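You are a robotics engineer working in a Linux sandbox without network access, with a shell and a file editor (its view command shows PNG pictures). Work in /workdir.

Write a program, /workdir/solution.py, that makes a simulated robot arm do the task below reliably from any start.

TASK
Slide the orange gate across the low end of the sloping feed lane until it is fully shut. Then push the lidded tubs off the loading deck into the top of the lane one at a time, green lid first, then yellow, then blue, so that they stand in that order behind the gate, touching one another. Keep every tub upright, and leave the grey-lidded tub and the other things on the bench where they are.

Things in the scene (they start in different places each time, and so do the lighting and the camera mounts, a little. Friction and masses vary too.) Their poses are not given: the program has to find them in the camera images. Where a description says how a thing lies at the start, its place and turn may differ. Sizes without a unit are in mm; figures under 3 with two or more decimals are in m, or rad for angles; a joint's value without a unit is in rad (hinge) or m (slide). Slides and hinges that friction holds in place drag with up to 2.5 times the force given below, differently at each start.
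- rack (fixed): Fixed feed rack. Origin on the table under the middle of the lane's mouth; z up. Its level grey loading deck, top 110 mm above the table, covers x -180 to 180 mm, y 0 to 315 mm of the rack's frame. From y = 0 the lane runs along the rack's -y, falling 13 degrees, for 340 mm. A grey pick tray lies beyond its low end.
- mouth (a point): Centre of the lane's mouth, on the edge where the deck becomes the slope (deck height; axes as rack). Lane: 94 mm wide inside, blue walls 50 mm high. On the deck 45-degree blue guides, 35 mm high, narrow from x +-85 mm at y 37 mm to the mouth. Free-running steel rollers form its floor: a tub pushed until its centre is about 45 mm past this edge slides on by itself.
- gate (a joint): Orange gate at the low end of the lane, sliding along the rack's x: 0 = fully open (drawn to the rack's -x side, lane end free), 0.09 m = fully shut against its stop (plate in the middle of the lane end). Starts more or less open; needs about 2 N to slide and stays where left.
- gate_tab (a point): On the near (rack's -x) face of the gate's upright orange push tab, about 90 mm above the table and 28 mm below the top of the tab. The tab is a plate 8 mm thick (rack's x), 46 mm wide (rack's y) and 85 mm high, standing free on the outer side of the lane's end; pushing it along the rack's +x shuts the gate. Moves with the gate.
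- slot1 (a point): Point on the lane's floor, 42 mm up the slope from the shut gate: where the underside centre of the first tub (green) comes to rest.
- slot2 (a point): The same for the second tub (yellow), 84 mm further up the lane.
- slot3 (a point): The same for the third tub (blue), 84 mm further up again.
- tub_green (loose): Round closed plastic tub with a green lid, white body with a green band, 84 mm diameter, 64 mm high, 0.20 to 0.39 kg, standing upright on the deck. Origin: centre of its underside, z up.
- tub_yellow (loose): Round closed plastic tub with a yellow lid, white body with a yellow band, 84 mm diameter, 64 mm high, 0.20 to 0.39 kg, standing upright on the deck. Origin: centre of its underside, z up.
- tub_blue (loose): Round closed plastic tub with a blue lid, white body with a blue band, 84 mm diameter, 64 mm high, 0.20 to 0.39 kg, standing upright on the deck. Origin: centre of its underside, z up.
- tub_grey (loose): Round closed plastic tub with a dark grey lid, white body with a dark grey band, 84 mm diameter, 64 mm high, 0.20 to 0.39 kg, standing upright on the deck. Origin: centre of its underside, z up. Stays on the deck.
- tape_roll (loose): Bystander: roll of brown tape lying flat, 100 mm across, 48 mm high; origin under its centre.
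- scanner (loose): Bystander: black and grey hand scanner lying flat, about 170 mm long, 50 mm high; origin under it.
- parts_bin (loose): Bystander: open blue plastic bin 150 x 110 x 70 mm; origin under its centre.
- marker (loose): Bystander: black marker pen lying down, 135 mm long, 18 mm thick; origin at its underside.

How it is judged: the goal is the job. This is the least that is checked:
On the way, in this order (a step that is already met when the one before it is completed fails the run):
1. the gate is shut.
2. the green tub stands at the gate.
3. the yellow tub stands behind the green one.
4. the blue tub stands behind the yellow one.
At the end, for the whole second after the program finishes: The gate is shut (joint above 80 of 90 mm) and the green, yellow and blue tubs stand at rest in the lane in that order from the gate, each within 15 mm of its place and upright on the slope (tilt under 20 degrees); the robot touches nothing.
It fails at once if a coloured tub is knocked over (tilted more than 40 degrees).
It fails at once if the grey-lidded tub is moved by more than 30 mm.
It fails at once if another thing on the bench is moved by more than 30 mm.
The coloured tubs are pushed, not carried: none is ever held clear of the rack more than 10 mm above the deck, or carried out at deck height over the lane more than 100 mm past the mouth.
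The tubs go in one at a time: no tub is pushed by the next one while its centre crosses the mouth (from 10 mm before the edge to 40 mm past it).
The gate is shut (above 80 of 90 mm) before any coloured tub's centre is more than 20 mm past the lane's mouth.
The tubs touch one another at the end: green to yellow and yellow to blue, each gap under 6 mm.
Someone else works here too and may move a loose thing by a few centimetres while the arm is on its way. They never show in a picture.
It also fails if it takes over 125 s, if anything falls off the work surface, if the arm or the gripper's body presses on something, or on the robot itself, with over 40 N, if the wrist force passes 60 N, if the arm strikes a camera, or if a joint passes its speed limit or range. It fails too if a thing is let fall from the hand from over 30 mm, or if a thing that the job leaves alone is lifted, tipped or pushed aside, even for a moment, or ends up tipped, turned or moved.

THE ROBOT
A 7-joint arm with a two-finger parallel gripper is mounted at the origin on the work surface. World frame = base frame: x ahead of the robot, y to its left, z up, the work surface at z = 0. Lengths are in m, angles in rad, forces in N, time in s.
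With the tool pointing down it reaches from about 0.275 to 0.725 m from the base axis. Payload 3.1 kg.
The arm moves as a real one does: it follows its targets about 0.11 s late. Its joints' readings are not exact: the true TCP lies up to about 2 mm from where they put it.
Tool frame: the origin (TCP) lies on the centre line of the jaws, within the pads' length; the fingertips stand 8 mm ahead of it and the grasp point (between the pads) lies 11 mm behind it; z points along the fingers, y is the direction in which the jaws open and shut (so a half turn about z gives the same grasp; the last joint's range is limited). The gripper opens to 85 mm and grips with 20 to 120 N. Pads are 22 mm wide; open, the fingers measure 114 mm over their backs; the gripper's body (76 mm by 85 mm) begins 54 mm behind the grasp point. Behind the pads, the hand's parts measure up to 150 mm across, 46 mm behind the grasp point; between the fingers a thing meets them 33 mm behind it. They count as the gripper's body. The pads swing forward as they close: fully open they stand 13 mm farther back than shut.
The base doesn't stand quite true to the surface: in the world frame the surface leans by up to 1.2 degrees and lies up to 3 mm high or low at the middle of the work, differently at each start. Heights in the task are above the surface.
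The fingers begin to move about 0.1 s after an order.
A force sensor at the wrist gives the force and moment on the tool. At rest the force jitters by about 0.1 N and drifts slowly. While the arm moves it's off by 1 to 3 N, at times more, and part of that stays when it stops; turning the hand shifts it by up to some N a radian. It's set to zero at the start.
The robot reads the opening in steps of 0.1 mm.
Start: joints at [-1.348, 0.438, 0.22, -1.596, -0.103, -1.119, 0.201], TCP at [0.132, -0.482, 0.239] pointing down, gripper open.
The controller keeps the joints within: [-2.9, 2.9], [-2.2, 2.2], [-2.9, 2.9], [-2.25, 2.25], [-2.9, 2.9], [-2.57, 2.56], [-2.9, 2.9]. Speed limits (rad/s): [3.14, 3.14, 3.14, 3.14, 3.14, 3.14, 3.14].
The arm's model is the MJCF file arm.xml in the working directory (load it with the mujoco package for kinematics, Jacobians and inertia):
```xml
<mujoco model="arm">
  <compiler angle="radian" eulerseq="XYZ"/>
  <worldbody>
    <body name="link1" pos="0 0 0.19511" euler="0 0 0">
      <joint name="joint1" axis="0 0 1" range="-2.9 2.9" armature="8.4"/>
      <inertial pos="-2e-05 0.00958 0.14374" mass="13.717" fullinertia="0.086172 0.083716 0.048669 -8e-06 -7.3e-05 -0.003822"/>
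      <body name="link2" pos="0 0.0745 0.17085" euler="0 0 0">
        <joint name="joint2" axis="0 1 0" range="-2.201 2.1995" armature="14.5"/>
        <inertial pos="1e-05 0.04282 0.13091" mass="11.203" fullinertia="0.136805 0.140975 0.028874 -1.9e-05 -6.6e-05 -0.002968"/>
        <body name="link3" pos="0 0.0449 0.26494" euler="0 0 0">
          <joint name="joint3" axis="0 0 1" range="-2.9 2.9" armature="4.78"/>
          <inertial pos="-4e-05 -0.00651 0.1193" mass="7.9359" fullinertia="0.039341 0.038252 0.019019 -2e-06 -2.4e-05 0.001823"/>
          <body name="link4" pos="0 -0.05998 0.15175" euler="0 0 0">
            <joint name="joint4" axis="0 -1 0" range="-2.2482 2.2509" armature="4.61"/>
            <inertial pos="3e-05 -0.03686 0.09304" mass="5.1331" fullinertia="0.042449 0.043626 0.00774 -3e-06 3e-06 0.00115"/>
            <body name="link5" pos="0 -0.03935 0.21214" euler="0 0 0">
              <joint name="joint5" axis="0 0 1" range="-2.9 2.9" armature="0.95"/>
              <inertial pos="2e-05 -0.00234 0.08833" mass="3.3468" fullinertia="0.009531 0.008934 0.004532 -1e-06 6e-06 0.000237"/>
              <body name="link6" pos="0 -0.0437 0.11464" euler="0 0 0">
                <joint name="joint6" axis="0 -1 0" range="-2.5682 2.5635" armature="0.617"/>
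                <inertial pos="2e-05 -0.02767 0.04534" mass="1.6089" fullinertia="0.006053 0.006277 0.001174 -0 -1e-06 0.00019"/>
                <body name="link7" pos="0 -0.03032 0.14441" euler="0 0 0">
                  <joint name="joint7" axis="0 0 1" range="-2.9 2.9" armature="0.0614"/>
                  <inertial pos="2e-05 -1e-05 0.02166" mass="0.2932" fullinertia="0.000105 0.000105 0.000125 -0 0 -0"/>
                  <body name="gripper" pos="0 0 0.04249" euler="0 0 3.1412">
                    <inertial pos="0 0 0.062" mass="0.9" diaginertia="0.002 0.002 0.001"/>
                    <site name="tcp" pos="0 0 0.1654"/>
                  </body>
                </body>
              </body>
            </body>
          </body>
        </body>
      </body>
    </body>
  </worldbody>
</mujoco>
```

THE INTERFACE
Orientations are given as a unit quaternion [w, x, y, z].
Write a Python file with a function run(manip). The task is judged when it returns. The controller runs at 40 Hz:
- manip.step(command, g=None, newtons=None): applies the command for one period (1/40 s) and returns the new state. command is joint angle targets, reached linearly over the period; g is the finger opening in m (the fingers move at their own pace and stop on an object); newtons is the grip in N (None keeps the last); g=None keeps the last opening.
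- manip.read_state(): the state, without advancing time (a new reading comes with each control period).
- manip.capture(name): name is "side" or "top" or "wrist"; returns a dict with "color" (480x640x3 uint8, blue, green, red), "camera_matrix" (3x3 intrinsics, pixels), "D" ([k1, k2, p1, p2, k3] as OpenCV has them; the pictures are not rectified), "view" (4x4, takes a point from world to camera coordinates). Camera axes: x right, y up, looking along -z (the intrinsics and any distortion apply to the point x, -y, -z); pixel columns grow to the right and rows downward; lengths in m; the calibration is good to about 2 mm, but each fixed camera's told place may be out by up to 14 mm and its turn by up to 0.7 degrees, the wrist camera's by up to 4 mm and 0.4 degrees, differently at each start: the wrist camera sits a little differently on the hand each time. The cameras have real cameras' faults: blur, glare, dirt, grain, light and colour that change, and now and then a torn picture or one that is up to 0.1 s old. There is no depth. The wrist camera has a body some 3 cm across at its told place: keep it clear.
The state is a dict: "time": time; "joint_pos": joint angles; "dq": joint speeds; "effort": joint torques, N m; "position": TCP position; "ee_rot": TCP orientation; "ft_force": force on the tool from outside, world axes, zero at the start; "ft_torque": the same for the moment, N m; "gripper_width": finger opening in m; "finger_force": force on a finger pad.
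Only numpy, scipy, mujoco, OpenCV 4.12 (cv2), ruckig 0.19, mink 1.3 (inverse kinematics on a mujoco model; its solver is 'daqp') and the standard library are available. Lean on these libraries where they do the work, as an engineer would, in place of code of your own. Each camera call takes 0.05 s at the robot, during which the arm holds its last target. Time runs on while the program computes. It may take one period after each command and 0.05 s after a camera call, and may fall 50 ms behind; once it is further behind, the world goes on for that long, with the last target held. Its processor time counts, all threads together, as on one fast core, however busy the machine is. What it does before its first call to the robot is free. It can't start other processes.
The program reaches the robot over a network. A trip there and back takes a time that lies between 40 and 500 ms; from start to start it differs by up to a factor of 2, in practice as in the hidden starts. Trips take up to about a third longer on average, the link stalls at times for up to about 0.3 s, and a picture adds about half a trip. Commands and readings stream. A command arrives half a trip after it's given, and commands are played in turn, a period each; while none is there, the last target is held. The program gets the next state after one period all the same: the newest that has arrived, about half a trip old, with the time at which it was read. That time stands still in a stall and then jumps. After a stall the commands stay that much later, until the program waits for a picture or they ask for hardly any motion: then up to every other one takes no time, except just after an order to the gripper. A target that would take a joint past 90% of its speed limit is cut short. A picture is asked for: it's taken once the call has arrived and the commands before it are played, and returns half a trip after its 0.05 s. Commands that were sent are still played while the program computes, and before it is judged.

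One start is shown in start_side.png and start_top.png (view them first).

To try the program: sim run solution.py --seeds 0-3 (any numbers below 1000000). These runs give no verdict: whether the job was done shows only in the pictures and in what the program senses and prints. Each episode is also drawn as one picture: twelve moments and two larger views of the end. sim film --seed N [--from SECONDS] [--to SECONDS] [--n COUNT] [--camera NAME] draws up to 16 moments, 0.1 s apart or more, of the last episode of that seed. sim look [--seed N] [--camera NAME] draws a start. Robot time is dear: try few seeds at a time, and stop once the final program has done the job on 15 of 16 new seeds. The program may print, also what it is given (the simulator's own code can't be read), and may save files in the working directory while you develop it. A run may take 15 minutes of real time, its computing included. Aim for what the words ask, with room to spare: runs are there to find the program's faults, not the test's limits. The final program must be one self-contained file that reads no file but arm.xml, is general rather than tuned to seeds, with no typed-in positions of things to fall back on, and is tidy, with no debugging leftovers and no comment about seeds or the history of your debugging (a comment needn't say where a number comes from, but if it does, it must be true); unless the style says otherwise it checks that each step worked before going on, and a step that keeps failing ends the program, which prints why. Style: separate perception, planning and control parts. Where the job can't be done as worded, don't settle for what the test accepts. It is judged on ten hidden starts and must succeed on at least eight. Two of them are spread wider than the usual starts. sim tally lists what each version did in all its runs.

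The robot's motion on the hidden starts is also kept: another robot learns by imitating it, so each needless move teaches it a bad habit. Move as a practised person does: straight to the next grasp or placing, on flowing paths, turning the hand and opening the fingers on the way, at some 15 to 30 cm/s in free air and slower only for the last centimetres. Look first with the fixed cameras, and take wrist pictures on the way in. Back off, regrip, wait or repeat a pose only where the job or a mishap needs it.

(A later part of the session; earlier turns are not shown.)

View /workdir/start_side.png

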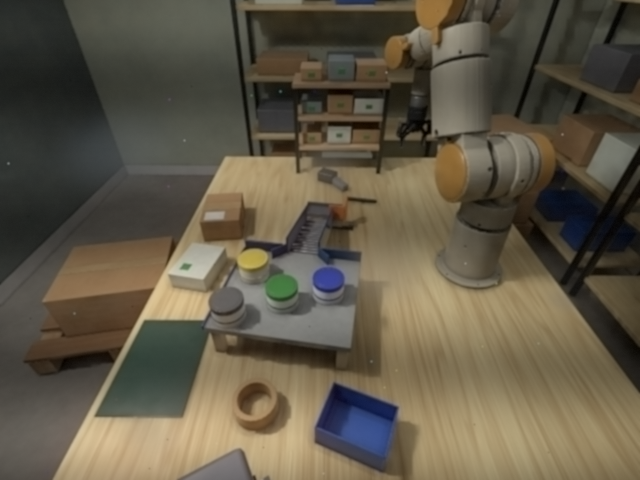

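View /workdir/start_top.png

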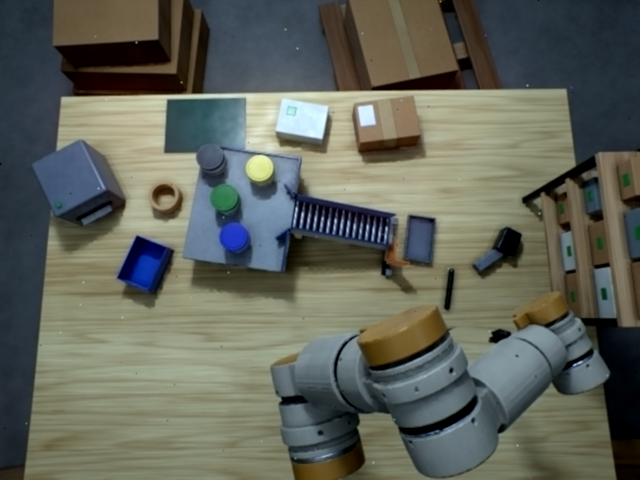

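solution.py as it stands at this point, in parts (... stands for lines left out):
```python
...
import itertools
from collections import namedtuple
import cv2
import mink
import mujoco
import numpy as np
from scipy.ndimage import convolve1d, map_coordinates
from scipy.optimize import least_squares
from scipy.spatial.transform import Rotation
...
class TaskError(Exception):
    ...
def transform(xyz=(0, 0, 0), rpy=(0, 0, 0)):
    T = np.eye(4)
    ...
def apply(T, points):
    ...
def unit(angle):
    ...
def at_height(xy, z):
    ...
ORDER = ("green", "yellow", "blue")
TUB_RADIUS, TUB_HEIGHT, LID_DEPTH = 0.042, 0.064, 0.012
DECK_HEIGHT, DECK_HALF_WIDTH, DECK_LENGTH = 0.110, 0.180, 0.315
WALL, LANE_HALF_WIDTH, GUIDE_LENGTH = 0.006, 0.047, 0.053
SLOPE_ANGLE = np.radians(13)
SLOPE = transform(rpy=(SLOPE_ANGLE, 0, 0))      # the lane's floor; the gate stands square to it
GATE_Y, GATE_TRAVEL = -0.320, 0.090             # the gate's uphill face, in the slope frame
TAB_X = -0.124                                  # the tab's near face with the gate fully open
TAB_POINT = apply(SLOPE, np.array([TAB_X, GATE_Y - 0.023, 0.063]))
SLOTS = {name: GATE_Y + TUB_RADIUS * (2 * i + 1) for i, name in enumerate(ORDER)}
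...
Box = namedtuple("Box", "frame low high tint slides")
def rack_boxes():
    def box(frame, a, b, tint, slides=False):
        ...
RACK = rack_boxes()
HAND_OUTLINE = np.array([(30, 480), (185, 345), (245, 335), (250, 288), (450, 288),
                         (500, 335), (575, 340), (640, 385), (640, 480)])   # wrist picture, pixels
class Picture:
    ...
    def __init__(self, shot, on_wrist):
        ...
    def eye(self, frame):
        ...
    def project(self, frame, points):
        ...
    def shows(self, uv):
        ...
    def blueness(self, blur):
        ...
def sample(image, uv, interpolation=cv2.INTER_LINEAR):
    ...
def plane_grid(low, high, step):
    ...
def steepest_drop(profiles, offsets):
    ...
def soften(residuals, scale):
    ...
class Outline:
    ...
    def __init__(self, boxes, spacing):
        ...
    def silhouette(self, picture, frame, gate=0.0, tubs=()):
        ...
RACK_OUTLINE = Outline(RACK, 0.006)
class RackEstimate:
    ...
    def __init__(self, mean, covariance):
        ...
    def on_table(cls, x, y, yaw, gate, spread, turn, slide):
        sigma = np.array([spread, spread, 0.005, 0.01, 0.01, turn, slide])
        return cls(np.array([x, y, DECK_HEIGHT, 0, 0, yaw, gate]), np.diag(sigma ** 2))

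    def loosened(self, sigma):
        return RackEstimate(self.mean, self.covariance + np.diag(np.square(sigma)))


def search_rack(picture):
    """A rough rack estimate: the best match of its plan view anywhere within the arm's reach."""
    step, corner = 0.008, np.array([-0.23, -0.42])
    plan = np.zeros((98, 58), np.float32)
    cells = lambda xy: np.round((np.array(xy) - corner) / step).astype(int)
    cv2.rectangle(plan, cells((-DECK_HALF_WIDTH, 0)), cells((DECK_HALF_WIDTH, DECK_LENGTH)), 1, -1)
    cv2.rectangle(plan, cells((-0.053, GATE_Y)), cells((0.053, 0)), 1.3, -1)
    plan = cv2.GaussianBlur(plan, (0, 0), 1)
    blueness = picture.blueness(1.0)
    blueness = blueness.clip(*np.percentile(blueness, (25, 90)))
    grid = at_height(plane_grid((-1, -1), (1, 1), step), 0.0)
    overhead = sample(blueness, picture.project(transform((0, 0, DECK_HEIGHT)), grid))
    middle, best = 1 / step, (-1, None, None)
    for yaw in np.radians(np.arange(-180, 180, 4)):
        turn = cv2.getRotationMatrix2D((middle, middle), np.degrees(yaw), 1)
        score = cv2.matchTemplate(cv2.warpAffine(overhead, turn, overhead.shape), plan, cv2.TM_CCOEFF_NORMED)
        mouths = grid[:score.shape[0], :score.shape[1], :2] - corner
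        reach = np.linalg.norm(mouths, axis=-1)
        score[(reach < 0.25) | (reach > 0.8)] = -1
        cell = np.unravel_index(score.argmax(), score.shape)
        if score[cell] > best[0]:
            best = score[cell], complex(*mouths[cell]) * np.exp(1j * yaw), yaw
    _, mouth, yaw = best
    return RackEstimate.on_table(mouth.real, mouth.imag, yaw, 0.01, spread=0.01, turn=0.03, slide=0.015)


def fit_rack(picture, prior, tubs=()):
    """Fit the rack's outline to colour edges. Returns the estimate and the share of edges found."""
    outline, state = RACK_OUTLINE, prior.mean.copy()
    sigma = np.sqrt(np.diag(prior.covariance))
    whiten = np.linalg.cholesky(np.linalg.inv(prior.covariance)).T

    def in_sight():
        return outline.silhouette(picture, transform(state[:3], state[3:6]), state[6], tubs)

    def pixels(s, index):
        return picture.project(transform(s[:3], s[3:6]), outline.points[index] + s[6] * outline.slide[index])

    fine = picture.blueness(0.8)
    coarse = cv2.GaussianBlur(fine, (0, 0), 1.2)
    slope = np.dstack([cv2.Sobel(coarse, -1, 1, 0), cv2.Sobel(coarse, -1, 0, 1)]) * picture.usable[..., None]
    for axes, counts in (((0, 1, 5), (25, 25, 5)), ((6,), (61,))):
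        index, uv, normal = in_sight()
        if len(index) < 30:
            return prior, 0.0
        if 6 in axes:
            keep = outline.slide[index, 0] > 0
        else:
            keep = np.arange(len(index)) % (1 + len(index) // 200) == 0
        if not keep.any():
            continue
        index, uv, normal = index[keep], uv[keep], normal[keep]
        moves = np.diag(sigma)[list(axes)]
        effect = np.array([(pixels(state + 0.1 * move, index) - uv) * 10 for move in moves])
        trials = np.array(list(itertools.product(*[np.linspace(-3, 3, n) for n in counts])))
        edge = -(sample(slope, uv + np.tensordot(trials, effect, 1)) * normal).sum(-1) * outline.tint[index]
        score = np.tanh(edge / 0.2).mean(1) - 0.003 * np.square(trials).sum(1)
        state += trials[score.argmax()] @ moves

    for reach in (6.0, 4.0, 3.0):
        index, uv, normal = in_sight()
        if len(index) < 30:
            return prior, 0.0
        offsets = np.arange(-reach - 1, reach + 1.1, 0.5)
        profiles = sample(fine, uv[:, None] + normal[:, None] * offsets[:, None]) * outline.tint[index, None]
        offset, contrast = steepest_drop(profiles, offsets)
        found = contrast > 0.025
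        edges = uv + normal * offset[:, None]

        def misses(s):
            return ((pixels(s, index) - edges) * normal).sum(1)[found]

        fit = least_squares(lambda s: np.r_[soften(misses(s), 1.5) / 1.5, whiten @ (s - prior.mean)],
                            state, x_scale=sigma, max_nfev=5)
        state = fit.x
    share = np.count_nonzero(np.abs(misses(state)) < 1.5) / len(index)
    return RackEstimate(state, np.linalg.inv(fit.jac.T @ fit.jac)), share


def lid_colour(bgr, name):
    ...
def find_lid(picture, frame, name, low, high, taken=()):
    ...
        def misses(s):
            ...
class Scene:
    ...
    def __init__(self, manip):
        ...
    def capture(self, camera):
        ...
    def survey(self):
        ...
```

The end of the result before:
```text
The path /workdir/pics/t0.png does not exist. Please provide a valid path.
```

```bash
cd /workdir; sed -i 's/blueness = blueness.clip(\*np.percentile(blueness, (25, 90)))/blueness = blueness.clip(*np.percentile(blueness, (25, 90)).tolist())/' solution.py; OMP_NUM_THREADS=1 python t1.py
```

View /workdir/pics/t0.png

```text
3 [-0.742  0.189  0.11   0.     0.     2.234  0.01 ] [0. 0. 0.] 0.0 -0.00/0/0.0XXX -0.00/0/0.0XXX -0.00/0/0.0XXX -0.00/0/0.0XXX [0.76  0.052 0.194]
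4 [-0.679  0.374  0.11   0.     0.     1.745  0.01 ] [0. 0. 0.] 0.0 -0.00/0/0.0XXX -0.00/0/0.0XXX -0.00/0/0.0XXX -0.00/0/0.0XXX [0.766 0.084 0.294]
5 [-0.702  0.318  0.11   0.     0.     1.815  0.01 ] [0. 0. 0.] 0.0 -0.00/0/0.0XXX -0.00/0/0.0XXX -0.00/0/0.0XXX -0.00/0/0.0XXX [0.689 0.033 0.16 ]
6 [-0.712  0.247  0.11   0.     0.     2.025  0.01 ] [0. 0. 0.] 0.0 -0.00/0/0.0XXX -0.00/0/0.0XXX -0.00/0/0.0XXX -0.00/0/0.0XXX [0.647 0.028 0.148]
7 [-0.717  0.183  0.11   0.     0.     1.955  0.01 ] [0. 0. 0.] 0.0 -0.00/0/0.0XXX -0.00/0/0.0XXX -0.00/0/0.0XXX -0.00/0/0.0XXX [0.651 0.033 0.139]
8 [-0.721  0.025  0.11   0.     0.     2.094  0.01 ] [0. 0. 0.] 0.0 -0.00/0/0.0XXX -0.00/0/0.0XXX -0.00/0/0.0XXX -0.00/0/0.0XXX [0.705 0.011 0.111]
9 [-0.694  0.047  0.11   0.     0.     0.768  0.01 ] [0. 0. 0.] 0.0 -0.00/0/0.0XXX -0.00/0/0.0XXX -0.00/0/0.0XXX -0.00/0/0.0XXX [0.692 0.024 0.157]
10 [ 0.543  0.015  0.108  0.019  0.001 -0.025  0.009] [-0.001 -0.007  0.045] 0.61 0.89/47/-0.6 0.86/48/-0.0 0.94/57/-0.2 0.57/45/0.1 [0.793 0.347 0.178]
11 [-0.472 -0.006  0.11   0.     0.    -2.793  0.01 ] [0. 0. 0.] 0.0 -0.00/0/0.0XXX -0.00/0/0.0XXX -0.00/0/0.0XXX 0.00/0/0.0XXX [0.667 0.031 0.168]
12 [-0.699 -0.306  0.11   0.     0.     1.326  0.01 ] [0. 0. 0.] 0.0 -0.00/0/0.0XXX -0.00/0/0.0XXX -0.00/0/0.0XXX -0.00/0/0.0XXX [0.736 0.043 0.172]
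13 [-0.736 -0.234  0.11   0.     0.     1.257  0.01 ] [0. 0. 0.] 0.0 -0.00/0/0.0XXX -0.00/0/0.0XXX -0.00/0/0.0XXX -0.00/0/0.0XXX [0.823 0.027 0.146]
14 [-0.69   0.271  0.11   0.     0.     1.815  0.01 ] [0. 0. 0.] 0.0 -0.00/0/0.0XXX -0.00/0/0.0XXX -0.00/0/0.0XXX -0.00/0/0.0XXX [0.577 0.012 0.092]
15 [-0.679  0.187  0.11   0.     0.     1.745  0.01 ] [0. 0. 0.] 0.0 -0.00/0/0.0XXX -0.00/0/0.0XXX -0.00/0/0.0XXX -0.00/0/0.0XXX [0.604 0.023 0.151]
16 [-0.688  0.23   0.11   0.     0.     1.815  0.01 ] [0. 0. 0.] 0.0 -0.00/0/0.0XXX -0.00/0/0.0XXX -0.00/0/0.0XXX -0.00/0/0.0XXX [0.54  0.021 0.143]
17 [-0.716  0.354  0.11   0.     0.     1.885  0.01 ] [0. 0. 0.] 0.0 -0.00/0/0.0XXX -0.00/0/0.0XXX -0.00/0/0.0XXX -0.00/0/0.0XXX [0.604 0.019 0.132]
18 [-0.727  0.222  0.11   0.     0.     2.025  0.01 ] [0. 0. 0.] 0.0 -0.00/0/0.0XXX -0.00/0/0.0XXX -0.00/0/0.0XXX -0.00/0/0.0XXX [0.614 0.024 0.155]
19 [-0.717  0.281  0.11   0.     0.     1.815  0.01 ] [0. 0. 0.] 0.0 -0.00/0/0.0XXX -0.00/0/0.0XXX -0.00/0/0.0XXX -0.00/0/0.0XXX [0.432 0.013 0.09 ]
20 [-0.517  0.101  0.11   0.     0.     3.002  0.01 ] [0. 0. 0.] 0.0 -0.00/0/0.0XXX -0.00/0/0.0XXX -0.00/0/0.0XXX -0.00/0/0.0XXX [0.364 0.013 0.091]
21 [-0.733  0.308  0.11   0.     0.     2.025  0.01 ] [0. 0. 0.] 0.0 -0.00/0/0.0XXX -0.00/0/0.0XXX -0.00/0/0.0XXX -0.00/0/0.0XXX [0.461 0.024 0.167]
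22 [-0.711  0.354  0.11   0.     0.     2.025  0.01 ] [0. 0. 0.] 0.0 -0.00/0/0.0XXX -0.00/0/0.0XXX -0.00/0/0.0XXX -0.00/0/0.0XXX [0.62  0.018 0.127]
23 [-0.657 -0.081  0.11   0.     0.     2.653  0.01 ] [0. 0. 0.] 0.0 -0.00/0/0.0XXX -0.00/0/0.0XXX -0.00/0/0.0XXX -0.00/0/0.0XXX [0.685 0.023 0.166]
24 [-0.71   0.082  0.11   0.     0.     1.955  0.01 ] [0. 0. 0.] 0.0 -0.00/0/0.0XXX -0.00/0/0.0XXX -0.00/0/0.0XXX -0.00/0/0.0XXX [0.707 0.021 0.136]
25 [-0.688 -0.22   0.11   0.     0.     2.374  0.01 ] [0. 0. 0.] 0.0 -0.00/0/0.0XXX -0.00/0/0.0XXX -0.00/0/0.0XXX -0.00/0/0.0XXX [0.5   0.018 0.142]
26 [-0.732  0.268  0.11   0.     0.     2.094  0.01 ] [0. 0. 0.] 0.0 -0.00/0/0.0XXX -0.00/0/0.0XXX -0.00/0/0.0XXX -0.00/0/0.0XXX [0.569 0.016 0.107]
```

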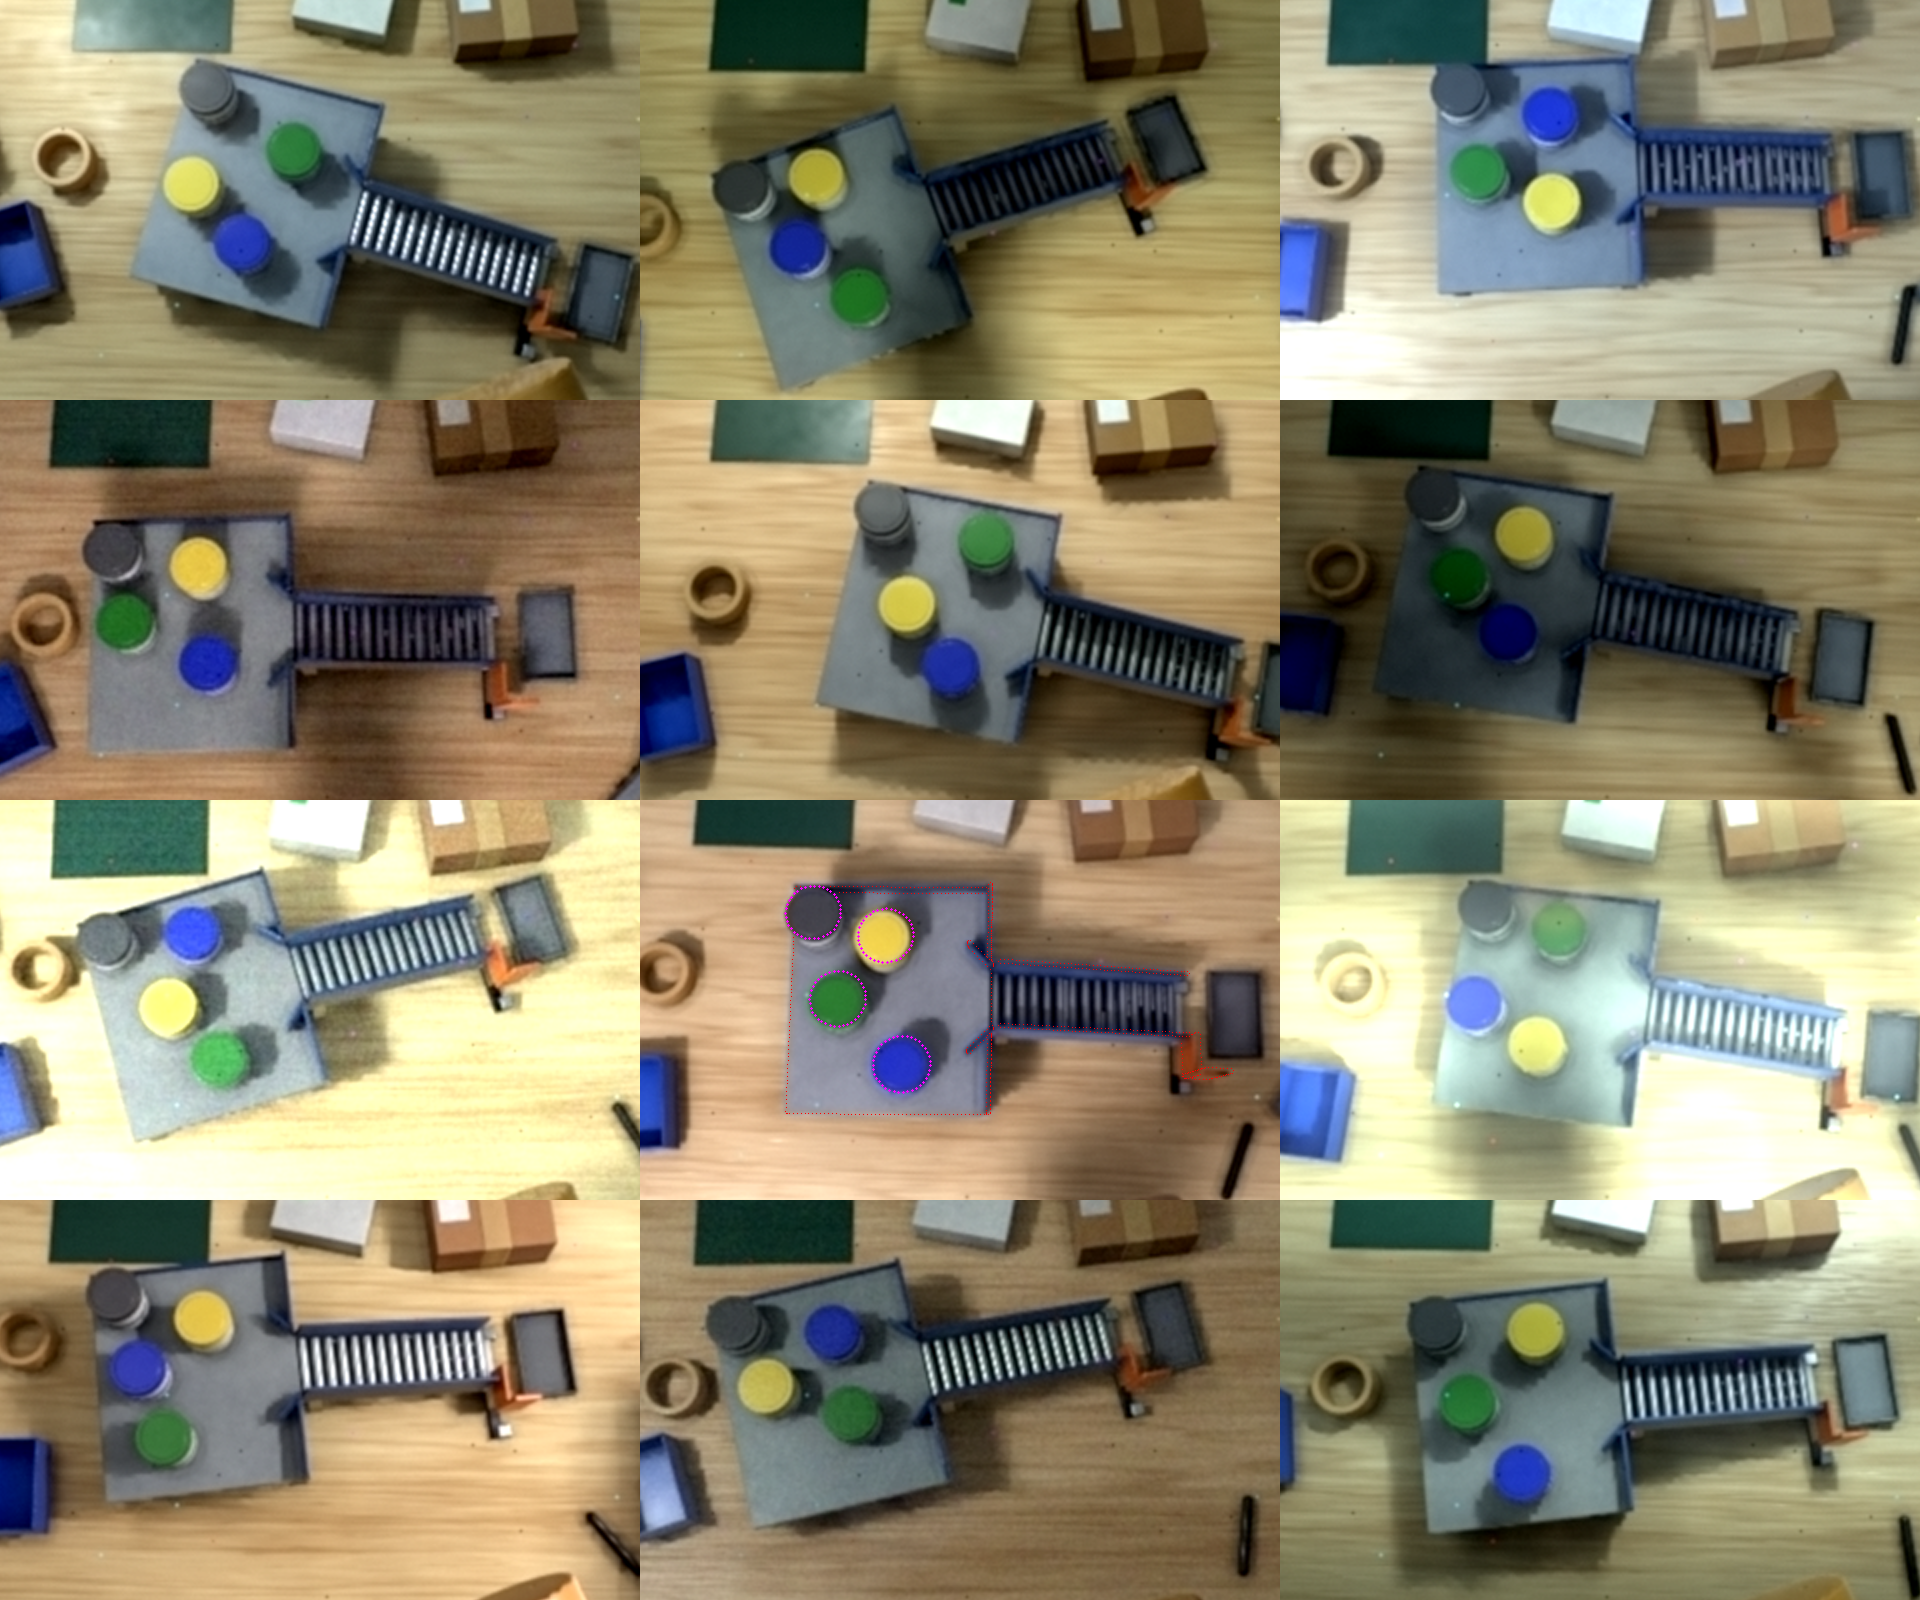

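```bash
cd /workdir; python - <<'E'
s=open('solution.py').read()
a=s.index('def search_rack');b=s.index('def fit_rack')
s=s[:a]+'''def search_rack(picture):
    """A rough rack estimate: the best match of its plan view, at any turn, ahead of the robot."""
    step, middle = 0.01, np.array([0.5, 0.0])
    cells = plane_grid((-0.45, -0.45), (0.455, 0.455), step)
    blueness = picture.blueness(1.2)
    blueness = blueness.clip(*np.percentile(blueness, (25, 90)).tolist())
    grid = plane_grid(middle - 0.75, middle + 0.755, step)
    overhead = sample(blueness, picture.project(np.eye(4), at_height(grid, DECK_HEIGHT)))
    best = (-np.inf,)
    for yaw in np.radians(np.arange(-180, 180, 4)):
        x, y = np.moveaxis(cells @ unit(np.array([yaw, yaw + np.pi / 2])).T, -1, 0)

        def region(margin):
            deck = (np.abs(x) < DECK_HALF_WIDTH + margin) & (y > -margin) & (y < DECK_LENGTH + margin)
            return deck | (np.abs(x) < LANE_HALF_WIDTH + WALL + margin) & (y > GATE_Y) & (y < 0.01)

        inside, surround = region(0) & ~region(-0.05), region(0.04) & ~region(0)
        plan = (inside / inside.sum() - surround / surround.sum()).astype(np.float32)
        _, score, _, cell = cv2.minMaxLoc(cv2.matchTemplate(overhead, plan, cv2.TM_CCORR))
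        best = max(best, (score, *(grid[cell[::-1]] - cells[0, 0]), yaw))
    return RackEstimate.on_table(*best[1:], gate=0.01, spread=0.01, turn=0.03, slide=0.015)


'''+s[b:]
open('solution.py','w').write(s)
E
for s in $(seq 27 62); do p=$(sim look --seed $s --camera top | awk '/picture/{print $2}'); cp $p looks/top_$s.png; rm $p; done;  OMP_NUM_THREADS=1 python t1.py
```

View /workdir/pics/t0.png

```text
3 [ 0.511  0.008  0.119  0.014 -0.01  -0.279  0.022] [ 0.001 -0.002 -0.   ] 0.55 0.85/41/-0.9 0.87/33/0.1XXX 0.89/37/-0.3 0.68/32/-0.0XXX [0.413 0.343 0.229]
4 [ 0.527  0.104  0.099 -0.017  0.011  0.337  0.031] [-0.003  0.004 -0.012] 0.62 0.89/59/0.0 0.85/34/-0.0XXX 0.94/53/-0.5 0.80/56/-0.8 [0.362 0.296 0.212]
5 [0.589 0.001 0.119 0.028 0.009 0.029 0.008] [-0.001  0.001  0.029] 0.59 0.83/46/-0.6 0.89/42/-0.1 0.92/44/-0.6 0.52/22/0.3XXX [0.348 0.258 0.207]
6 [ 0.491  0.105  0.118  0.006 -0.009  0.005  0.007] [-0.009 -0.005  0.005] 0.5 0.89/46/0.1 0.85/48/0.1 0.95/44/-0.9 0.58/40/-0.1 [0.311 0.237 0.208]
7 [ 0.488 -0.061  0.114  0.01  -0.004 -0.226  0.017] [-0.002 -0.001 -0.016] 0.5 0.82/64/-0.8 0.87/35/-0.2XXX 0.91/43/-0.2 0.71/21/-0.4XXX [0.274 0.245 0.194]
8 [ 0.53   0.076  0.113  0.006 -0.014 -0.177  0.005] [0.    0.006 0.032] 0.65 0.93/58/-1.3 0.87/39/-0.2 0.97/67/-0.9 0.74/56/-0.6 [0.314 0.251 0.235]
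9 [0.589 0.099 0.097 0.004 0.012 0.283 0.022] [-0.001 -0.001  0.003] 0.48 0.81/48/-0.5 0.78/43/0.1 0.91/52/-1.0 0.51/47/-0.6 [0.354 0.31  0.222]
10 [ 0.544  0.015  0.107  0.019  0.001 -0.025  0.009] [-0.006 -0.005  0.045] 0.62 0.89/49/-0.6 0.86/49/0.0 0.94/57/-0.2 0.57/43/0.1 [0.336 0.297 0.237]
11 [ 0.523 -0.007  0.1   -0.013  0.011 -0.142  0.012] [ 0.003  0.003 -0.002] 0.48 0.55/56/-1.0 0.78/45/1.1 0.86/71/-1.4 0.67/56/-0.7 [0.312 0.252 0.233]
12 [ 0.597  0.103  0.104  0.004 -0.027  0.086  0.031] [-0.003  0.003  0.016] 0.53 0.81/50/0.2 0.84/41/0.1 0.90/57/-0.1 0.82/63/-0.7 [0.284 0.24  0.231]
13 [ 0.588  0.112  0.119  0.014 -0.01   0.215  0.031] [-0.002 -0.008  0.006] 0.58 0.81/41/-0.9 0.82/37/0.0 0.92/65/-1.1 0.63/58/-0.8 [0.373 0.212 0.221]
14 [ 0.544  0.033  0.122  0.011 -0.03   0.088  0.023] [-0.006  0.003  0.019] 0.59 0.84/56/-0.4 0.89/36/-0.1 0.93/50/-0.1 0.58/52/-0.7 [0.341 0.259 0.253]
15 [ 0.541 -0.062  0.104 -0.006 -0.02  -0.143  0.019] [ 0.001  0.008 -0.004] 0.48 0.83/52/0.4 0.84/46/0.0 0.93/50/-0.8 0.61/49/-0.7 [0.346 0.252 0.223]
16 [ 0.554  0.116  0.094 -0.02  -0.009  0.004  0.009] [-0.006  0.006  0.004] 0.56 0.87/50/-0.1 0.82/45/0.2 0.95/72/-1.3 0.77/51/-0.5 [0.328 0.276 0.237]
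17 [ 0.591  0.047  0.126  0.014 -0.006  0.012  0.013] [ 0.001 -0.003  0.012] 0.62 0.86/39/-0.2 0.90/45/0.3 0.94/60/-1.4 0.50/11/-0.1XXX [0.373 0.278 0.237]
18 [ 0.562  0.087  0.094  0.001 -0.009 -0.05   0.021] [0.002 0.007 0.02 ] 0.48 0.83/53/0.4 0.77/41/0.3 0.91/43/0.0 0.67/55/-0.3 [0.364 0.265 0.231]
19 [ 0.567 -0.027  0.109 -0.005 -0.027 -0.281  0.011] [-0.003  0.003 -0.002] 0.5 0.88/54/-0.1 0.86/46/-0.0 0.90/39/0.0 0.40/10/-0.1XXX [0.392 0.267 0.268]
20 [ 0.543  0.027  0.104  0.001 -0.011 -0.046  0.018] [0.003 0.007 0.024] 0.64 0.89/49/-1.6 0.88/35/0.7XXX 0.96/66/-1.5 0.61/28/0.1XXX [0.37  0.267 0.257]
21 [ 0.567  0.037  0.107  0.028 -0.013  0.104  0.021] [-0.003 -0.003 -0.036] 0.47 0.69/32/-0.8XXX 0.78/35/-0.3XXX 0.90/64/-0.3 0.68/37/-0.4 [0.362 0.27  0.215]
22 [ 0.583  0.027  0.117  0.012 -0.01   0.052  0.002] [ 0.003 -0.003 -0.018] 0.58 0.79/34/-0.4XXX 0.86/32/0.4XXX 0.90/71/-0.4 0.73/24/-0.4XXX [0.317 0.252 0.204]
23 [ 0.574 -0.049  0.116  0.007 -0.001 -0.339  0.015] [0.004 0.001 0.01 ] 0.49 0.80/48/-0.8 0.86/31/0.1XXX 0.93/53/-1.2 0.67/54/-0.9 [0.362 0.262 0.22 ]
24 [ 0.538 -0.059  0.101  0.004 -0.003  0.144  0.017] [-0.002  0.001  0.004] 0.54 0.85/46/-0.1 0.85/39/0.2 0.95/60/-0.9 0.65/23/-0.2XXX [0.325 0.276 0.241]
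25 [ 0.591 -0.06   0.107 -0.005 -0.014 -0.011  0.014] [-0.009 -0.    -0.011] 0.52 0.81/37/-0.7 0.83/22/-0.3XXX 0.93/50/-0.7 0.59/51/-0.9 [0.349 0.233 0.214]
26 [ 0.576 -0.048  0.111  0.001 -0.007 -0.082  0.027] [ 0.006  0.002 -0.012] 0.64 0.90/49/-0.7 0.90/40/0.6 0.95/54/-0.8 0.49/50/-0.0 [0.346 0.28  0.228]
27 [ 0.508 -0.089  0.094 -0.012 -0.011 -0.206  0.032] [-0.002  0.011  0.003] 0.49 0.86/43/0.4 0.83/37/-0.6 0.89/39/-0.3 0.68/19/-0.1XXX [0.32  0.278 0.206]
28 [ 0.564  0.047  0.094 -0.015 -0.003  0.23   0.02 ] [-0.006  0.007 -0.05 ] 0.53 0.86/42/-0.3 0.80/43/-0.4 0.94/59/-0.2 0.67/22/0.0XXX [0.337 0.318 0.256]
29 [ 0.553  0.037  0.11   0.001 -0.007  0.152  0.02 ] [-0.007 -0.003  0.012] 0.47 0.82/59/-0.7 0.87/31/0.1XXX 0.89/43/-0.7 0.74/24/0.0XXX [0.339 0.283 0.211]
30 [ 0.538 -0.032  0.114  0.001 -0.03  -0.174  0.023] [-0.002  0.008  0.036] 0.61 0.87/53/0.2 0.88/49/0.3 0.95/49/-0.7 0.69/44/-0.5 [0.346 0.247 0.196]
31 [ 0.527 -0.006  0.098 -0.013  0.015 -0.323  0.014] [0.007 0.004 0.026] 0.58 0.89/38/-0.9 0.82/32/-0.4XXX 0.95/54/-1.5 0.49/28/-0.2XXX [0.343 0.274 0.231]
32 [ 0.531 -0.035  0.131  0.011  0.002 -0.283  0.023] [-0.009  0.005 -0.003] 0.66 0.89/45/-0.3 0.90/39/0.1 0.90/45/0.0 0.53/16/-0.3XXX [0.336 0.242 0.232]
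33 [ 0.606  0.068  0.113  0.026 -0.004  0.137  0.025] [-0.004 -0.002 -0.003] 0.6 0.89/50/0.3 0.83/40/0.5 0.94/42/0.0 0.65/51/-0.5 [0.359 0.267 0.218]
34 [ 0.518  0.084  0.095 -0.022 -0.02  -0.265  0.02 ] [-0.002  0.014  0.014] 0.55 0.86/49/-0.1 0.81/41/0.1 0.95/57/-1.1 0.56/19/-0.1XXX [0.322 0.28  0.251]
35 [ 0.572 -0.054  0.111  0.009  0.     0.065  0.002] [ 0.002 -0.004 -0.004] 0.57 0.87/53/0.6 0.80/38/0.1 0.96/62/-1.1 0.72/60/-0.2 [0.308 0.256 0.218]
36 [ 0.543  0.108  0.126  0.009 -0.023 -0.116  0.021] [-0.007 -0.002 -0.046] 0.53 0.66/50/-0.9 0.85/45/-0.1 0.89/54/-0.5 0.56/10/-0.2XXX [0.369 0.231 0.251]
37 [ 0.594  0.031  0.111  0.02  -0.002  0.072  0.032] [-0.006  0.001  0.002] 0.45 0.84/44/-0.3 0.84/40/0.1 0.94/53/-0.7 0.48/24/-0.1XXX [0.365 0.233 0.212]
38 [ 0.541 -0.096  0.109 -0.006 -0.018 -0.249  0.026] [0.001 0.004 0.03 ] 0.5 0.89/40/0.3 0.85/33/0.0XXX 0.95/57/-0.9 0.77/15/-0.2XXX [0.345 0.254 0.21 ]
39 [ 0.604 -0.011  0.114  0.    -0.033  0.022  0.017] [-0.006 -0.001  0.022] 0.56 0.73/45/-0.6 0.90/43/0.8 0.69/57/-0.5 0.48/40/0.2 [0.366 0.299 0.224]
40 [0.501 0.05  0.107 0.    0.006 0.024 0.013] [ 0.001 -0.     0.024] 0.57 0.83/62/-1.0 0.89/50/0.3 0.95/65/-1.3 0.63/52/-0.8 [0.357 0.306 0.23 ]
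41 [ 0.546  0.167  0.12   0.007 -0.019 -0.064  0.024] [-0.004 -0.003  0.006] 0.52 0.77/54/-1.1 0.85/39/-0.1 0.93/64/-1.0 0.73/64/-0.8 [0.319 0.234 0.221]
42 [ 0.554  0.096  0.119  0.016 -0.019 -0.218  0.014] [-0.006 -0.004 -0.009] 0.55 0.90/58/-0.4 0.89/49/-0.0 0.95/66/-1.2 0.69/42/-0.8 [0.339 0.262 0.222]
43 [ 0.606  0.088  0.118  0.029 -0.005  0.206  0.018] [-0.004 -0.002 -0.004] 0.57 0.88/42/0.4 0.85/46/0.2 0.93/46/-0.5 0.62/60/-0.7 [0.33  0.276 0.204]
44 [ 0.562  0.075  0.113  0.023 -0.009  0.055  0.021] [ 0.002 -0.005 -0.015] 0.61 0.74/46/-0.6 0.85/30/0.5XXX 0.90/54/-0.5 0.67/23/-0.1XXX [0.401 0.282 0.262]
45 [ 0.541  0.013  0.11   0.005  0.001 -0.07   0.001] [ 0.001  0.003 -0.001] 0.58 0.88/56/0.2 0.87/48/0.3 0.94/45/0.0 0.72/49/-0.7 [0.345 0.274 0.252]
46 [ 0.579  0.118  0.115  0.003 -0.008  0.221  0.025] [-0.001 -0.002  0.012] 0.63 0.93/52/-0.3 0.92/53/0.3 0.95/47/-0.5 0.42/16/-0.1XXX [0.357 0.268 0.267]
47 [ 0.555 -0.047  0.112  0.002 -0.002  0.09   0.004] [-0.005  0.003  0.02 ] 0.62 0.89/44/-0.4 0.86/39/-0.4 0.92/63/-0.4 0.74/37/-0.1 [0.357 0.269 0.221]
48 [ 0.489 -0.023  0.113 -0.005 -0.002 -0.206  0.027] [-0.011 -0.003  0.003] 0.46 0.85/58/-0.5 0.81/37/-0.3 0.95/53/-1.1 0.67/59/-0.5 [0.311 0.264 0.227]
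49 [ 0.546  0.04   0.105  0.001 -0.011  0.37   0.006] [-0.004 -0.     0.021] 0.52 0.79/34/-0.6XXX 0.90/43/0.2 0.92/71/-0.7 0.77/27/-0.3XXX [0.36  0.307 0.252]
50 [ 0.554  0.069  0.121 -0.    -0.011 -0.007  0.012] [-0.006 -0.001 -0.007] 0.61 0.90/47/0.1 0.84/33/0.4XXX 0.96/61/-0.7 0.56/44/-0.5 [0.366 0.3   0.25 ]
51 [ 0.522 -0.088  0.089 -0.02   0.005 -0.083  0.018] [ 0.002  0.002 -0.013] 0.49 0.91/58/-0.1 0.79/40/-0.5 0.96/52/0.2 0.54/19/-0.2XXX [0.367 0.282 0.249]
52 [ 0.523  0.07   0.108 -0.003 -0.016 -0.026  0.029] [-0.007  0.    -0.026] 0.56 0.89/50/-0.2 0.84/45/0.1 0.92/50/-0.1 0.70/48/-0.1 [0.34  0.256 0.246]
53 [ 0.583  0.131  0.12   0.015 -0.034  0.109  0.003] [-0.007  0.001 -0.031] 0.6 0.83/58/0.4 0.83/47/0.0 0.92/44/-0.0 0.59/59/-0.4 [0.366 0.276 0.211]
54 [ 0.552  0.035  0.124  0.013 -0.009 -0.177  0.028] [-0.008  0.005  0.033] 0.57 0.85/56/-0.7 0.76/36/-0.1 0.94/64/-1.3 0.46/11/-0.2XXX [0.348 0.275 0.195]
55 [ 0.528  0.146  0.109  0.009 -0.002  0.254  0.021] [-0.002 -0.004  0.045] 0.69 0.90/49/-0.5 0.90/42/-0.2 0.94/40/-0.5 0.64/50/-0.5 [0.299 0.234 0.222]
56 [ 0.568  0.055  0.099 -0.002  0.01   0.222  0.018] [-0.002 -0.005  0.012] 0.45 0.84/57/-0.1 0.68/54/0.1 0.89/48/-0.2 0.48/12/-0.0XXX [0.383 0.252 0.237]
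57 [ 0.534  0.012  0.113  0.003  0.008 -0.206  0.026] [-0.006  0.002  0.003] 0.6 0.88/50/-0.3 0.89/50/0.1 0.93/54/-0.9 0.60/48/0.2 [0.394 0.315 0.243]
58 [ 0.552  0.051  0.098 -0.01   0.003  0.02   0.005] [0.002 0.001 0.02 ] 0.48 0.90/51/-0.1 0.82/40/-0.2 0.95/66/-1.3 0.83/63/-1.0 [0.386 0.281 0.192]
59 [ 0.501  0.     0.122  0.029 -0.003 -0.174  0.034] [-0.009 -0.01   0.036] 0.56 0.83/42/-0.4 0.85/29/-0.3XXX 0.86/58/-0.6 0.72/35/-0.3XXX [0.381 0.269 0.232]
60 [ 0.573 -0.024  0.103 -0.005 -0.003  0.248  0.001] [0.003 0.006 0.039] 0.62 0.82/44/0.4 0.87/31/0.1XXX 0.95/55/-0.2 0.53/46/0.2 [0.374 0.258 0.286]
61 [ 0.582 -0.027  0.106  0.004 -0.012  0.119  0.027] [ 0.002  0.003 -0.021] 0.7 0.85/37/-0.1 0.87/26/-0.2XXX 0.90/66/-0.8 0.55/22/-0.3XXX [0.423 0.308 0.237]
62 [ 0.566  0.025  0.097  0.001 -0.005 -0.042  0.01 ] [0.006 0.005 0.028] 0.56 0.89/56/0.0 0.84/39/-0.0 0.93/42/0.3 0.56/48/-0.2 [0.391 0.279 0.274]
```

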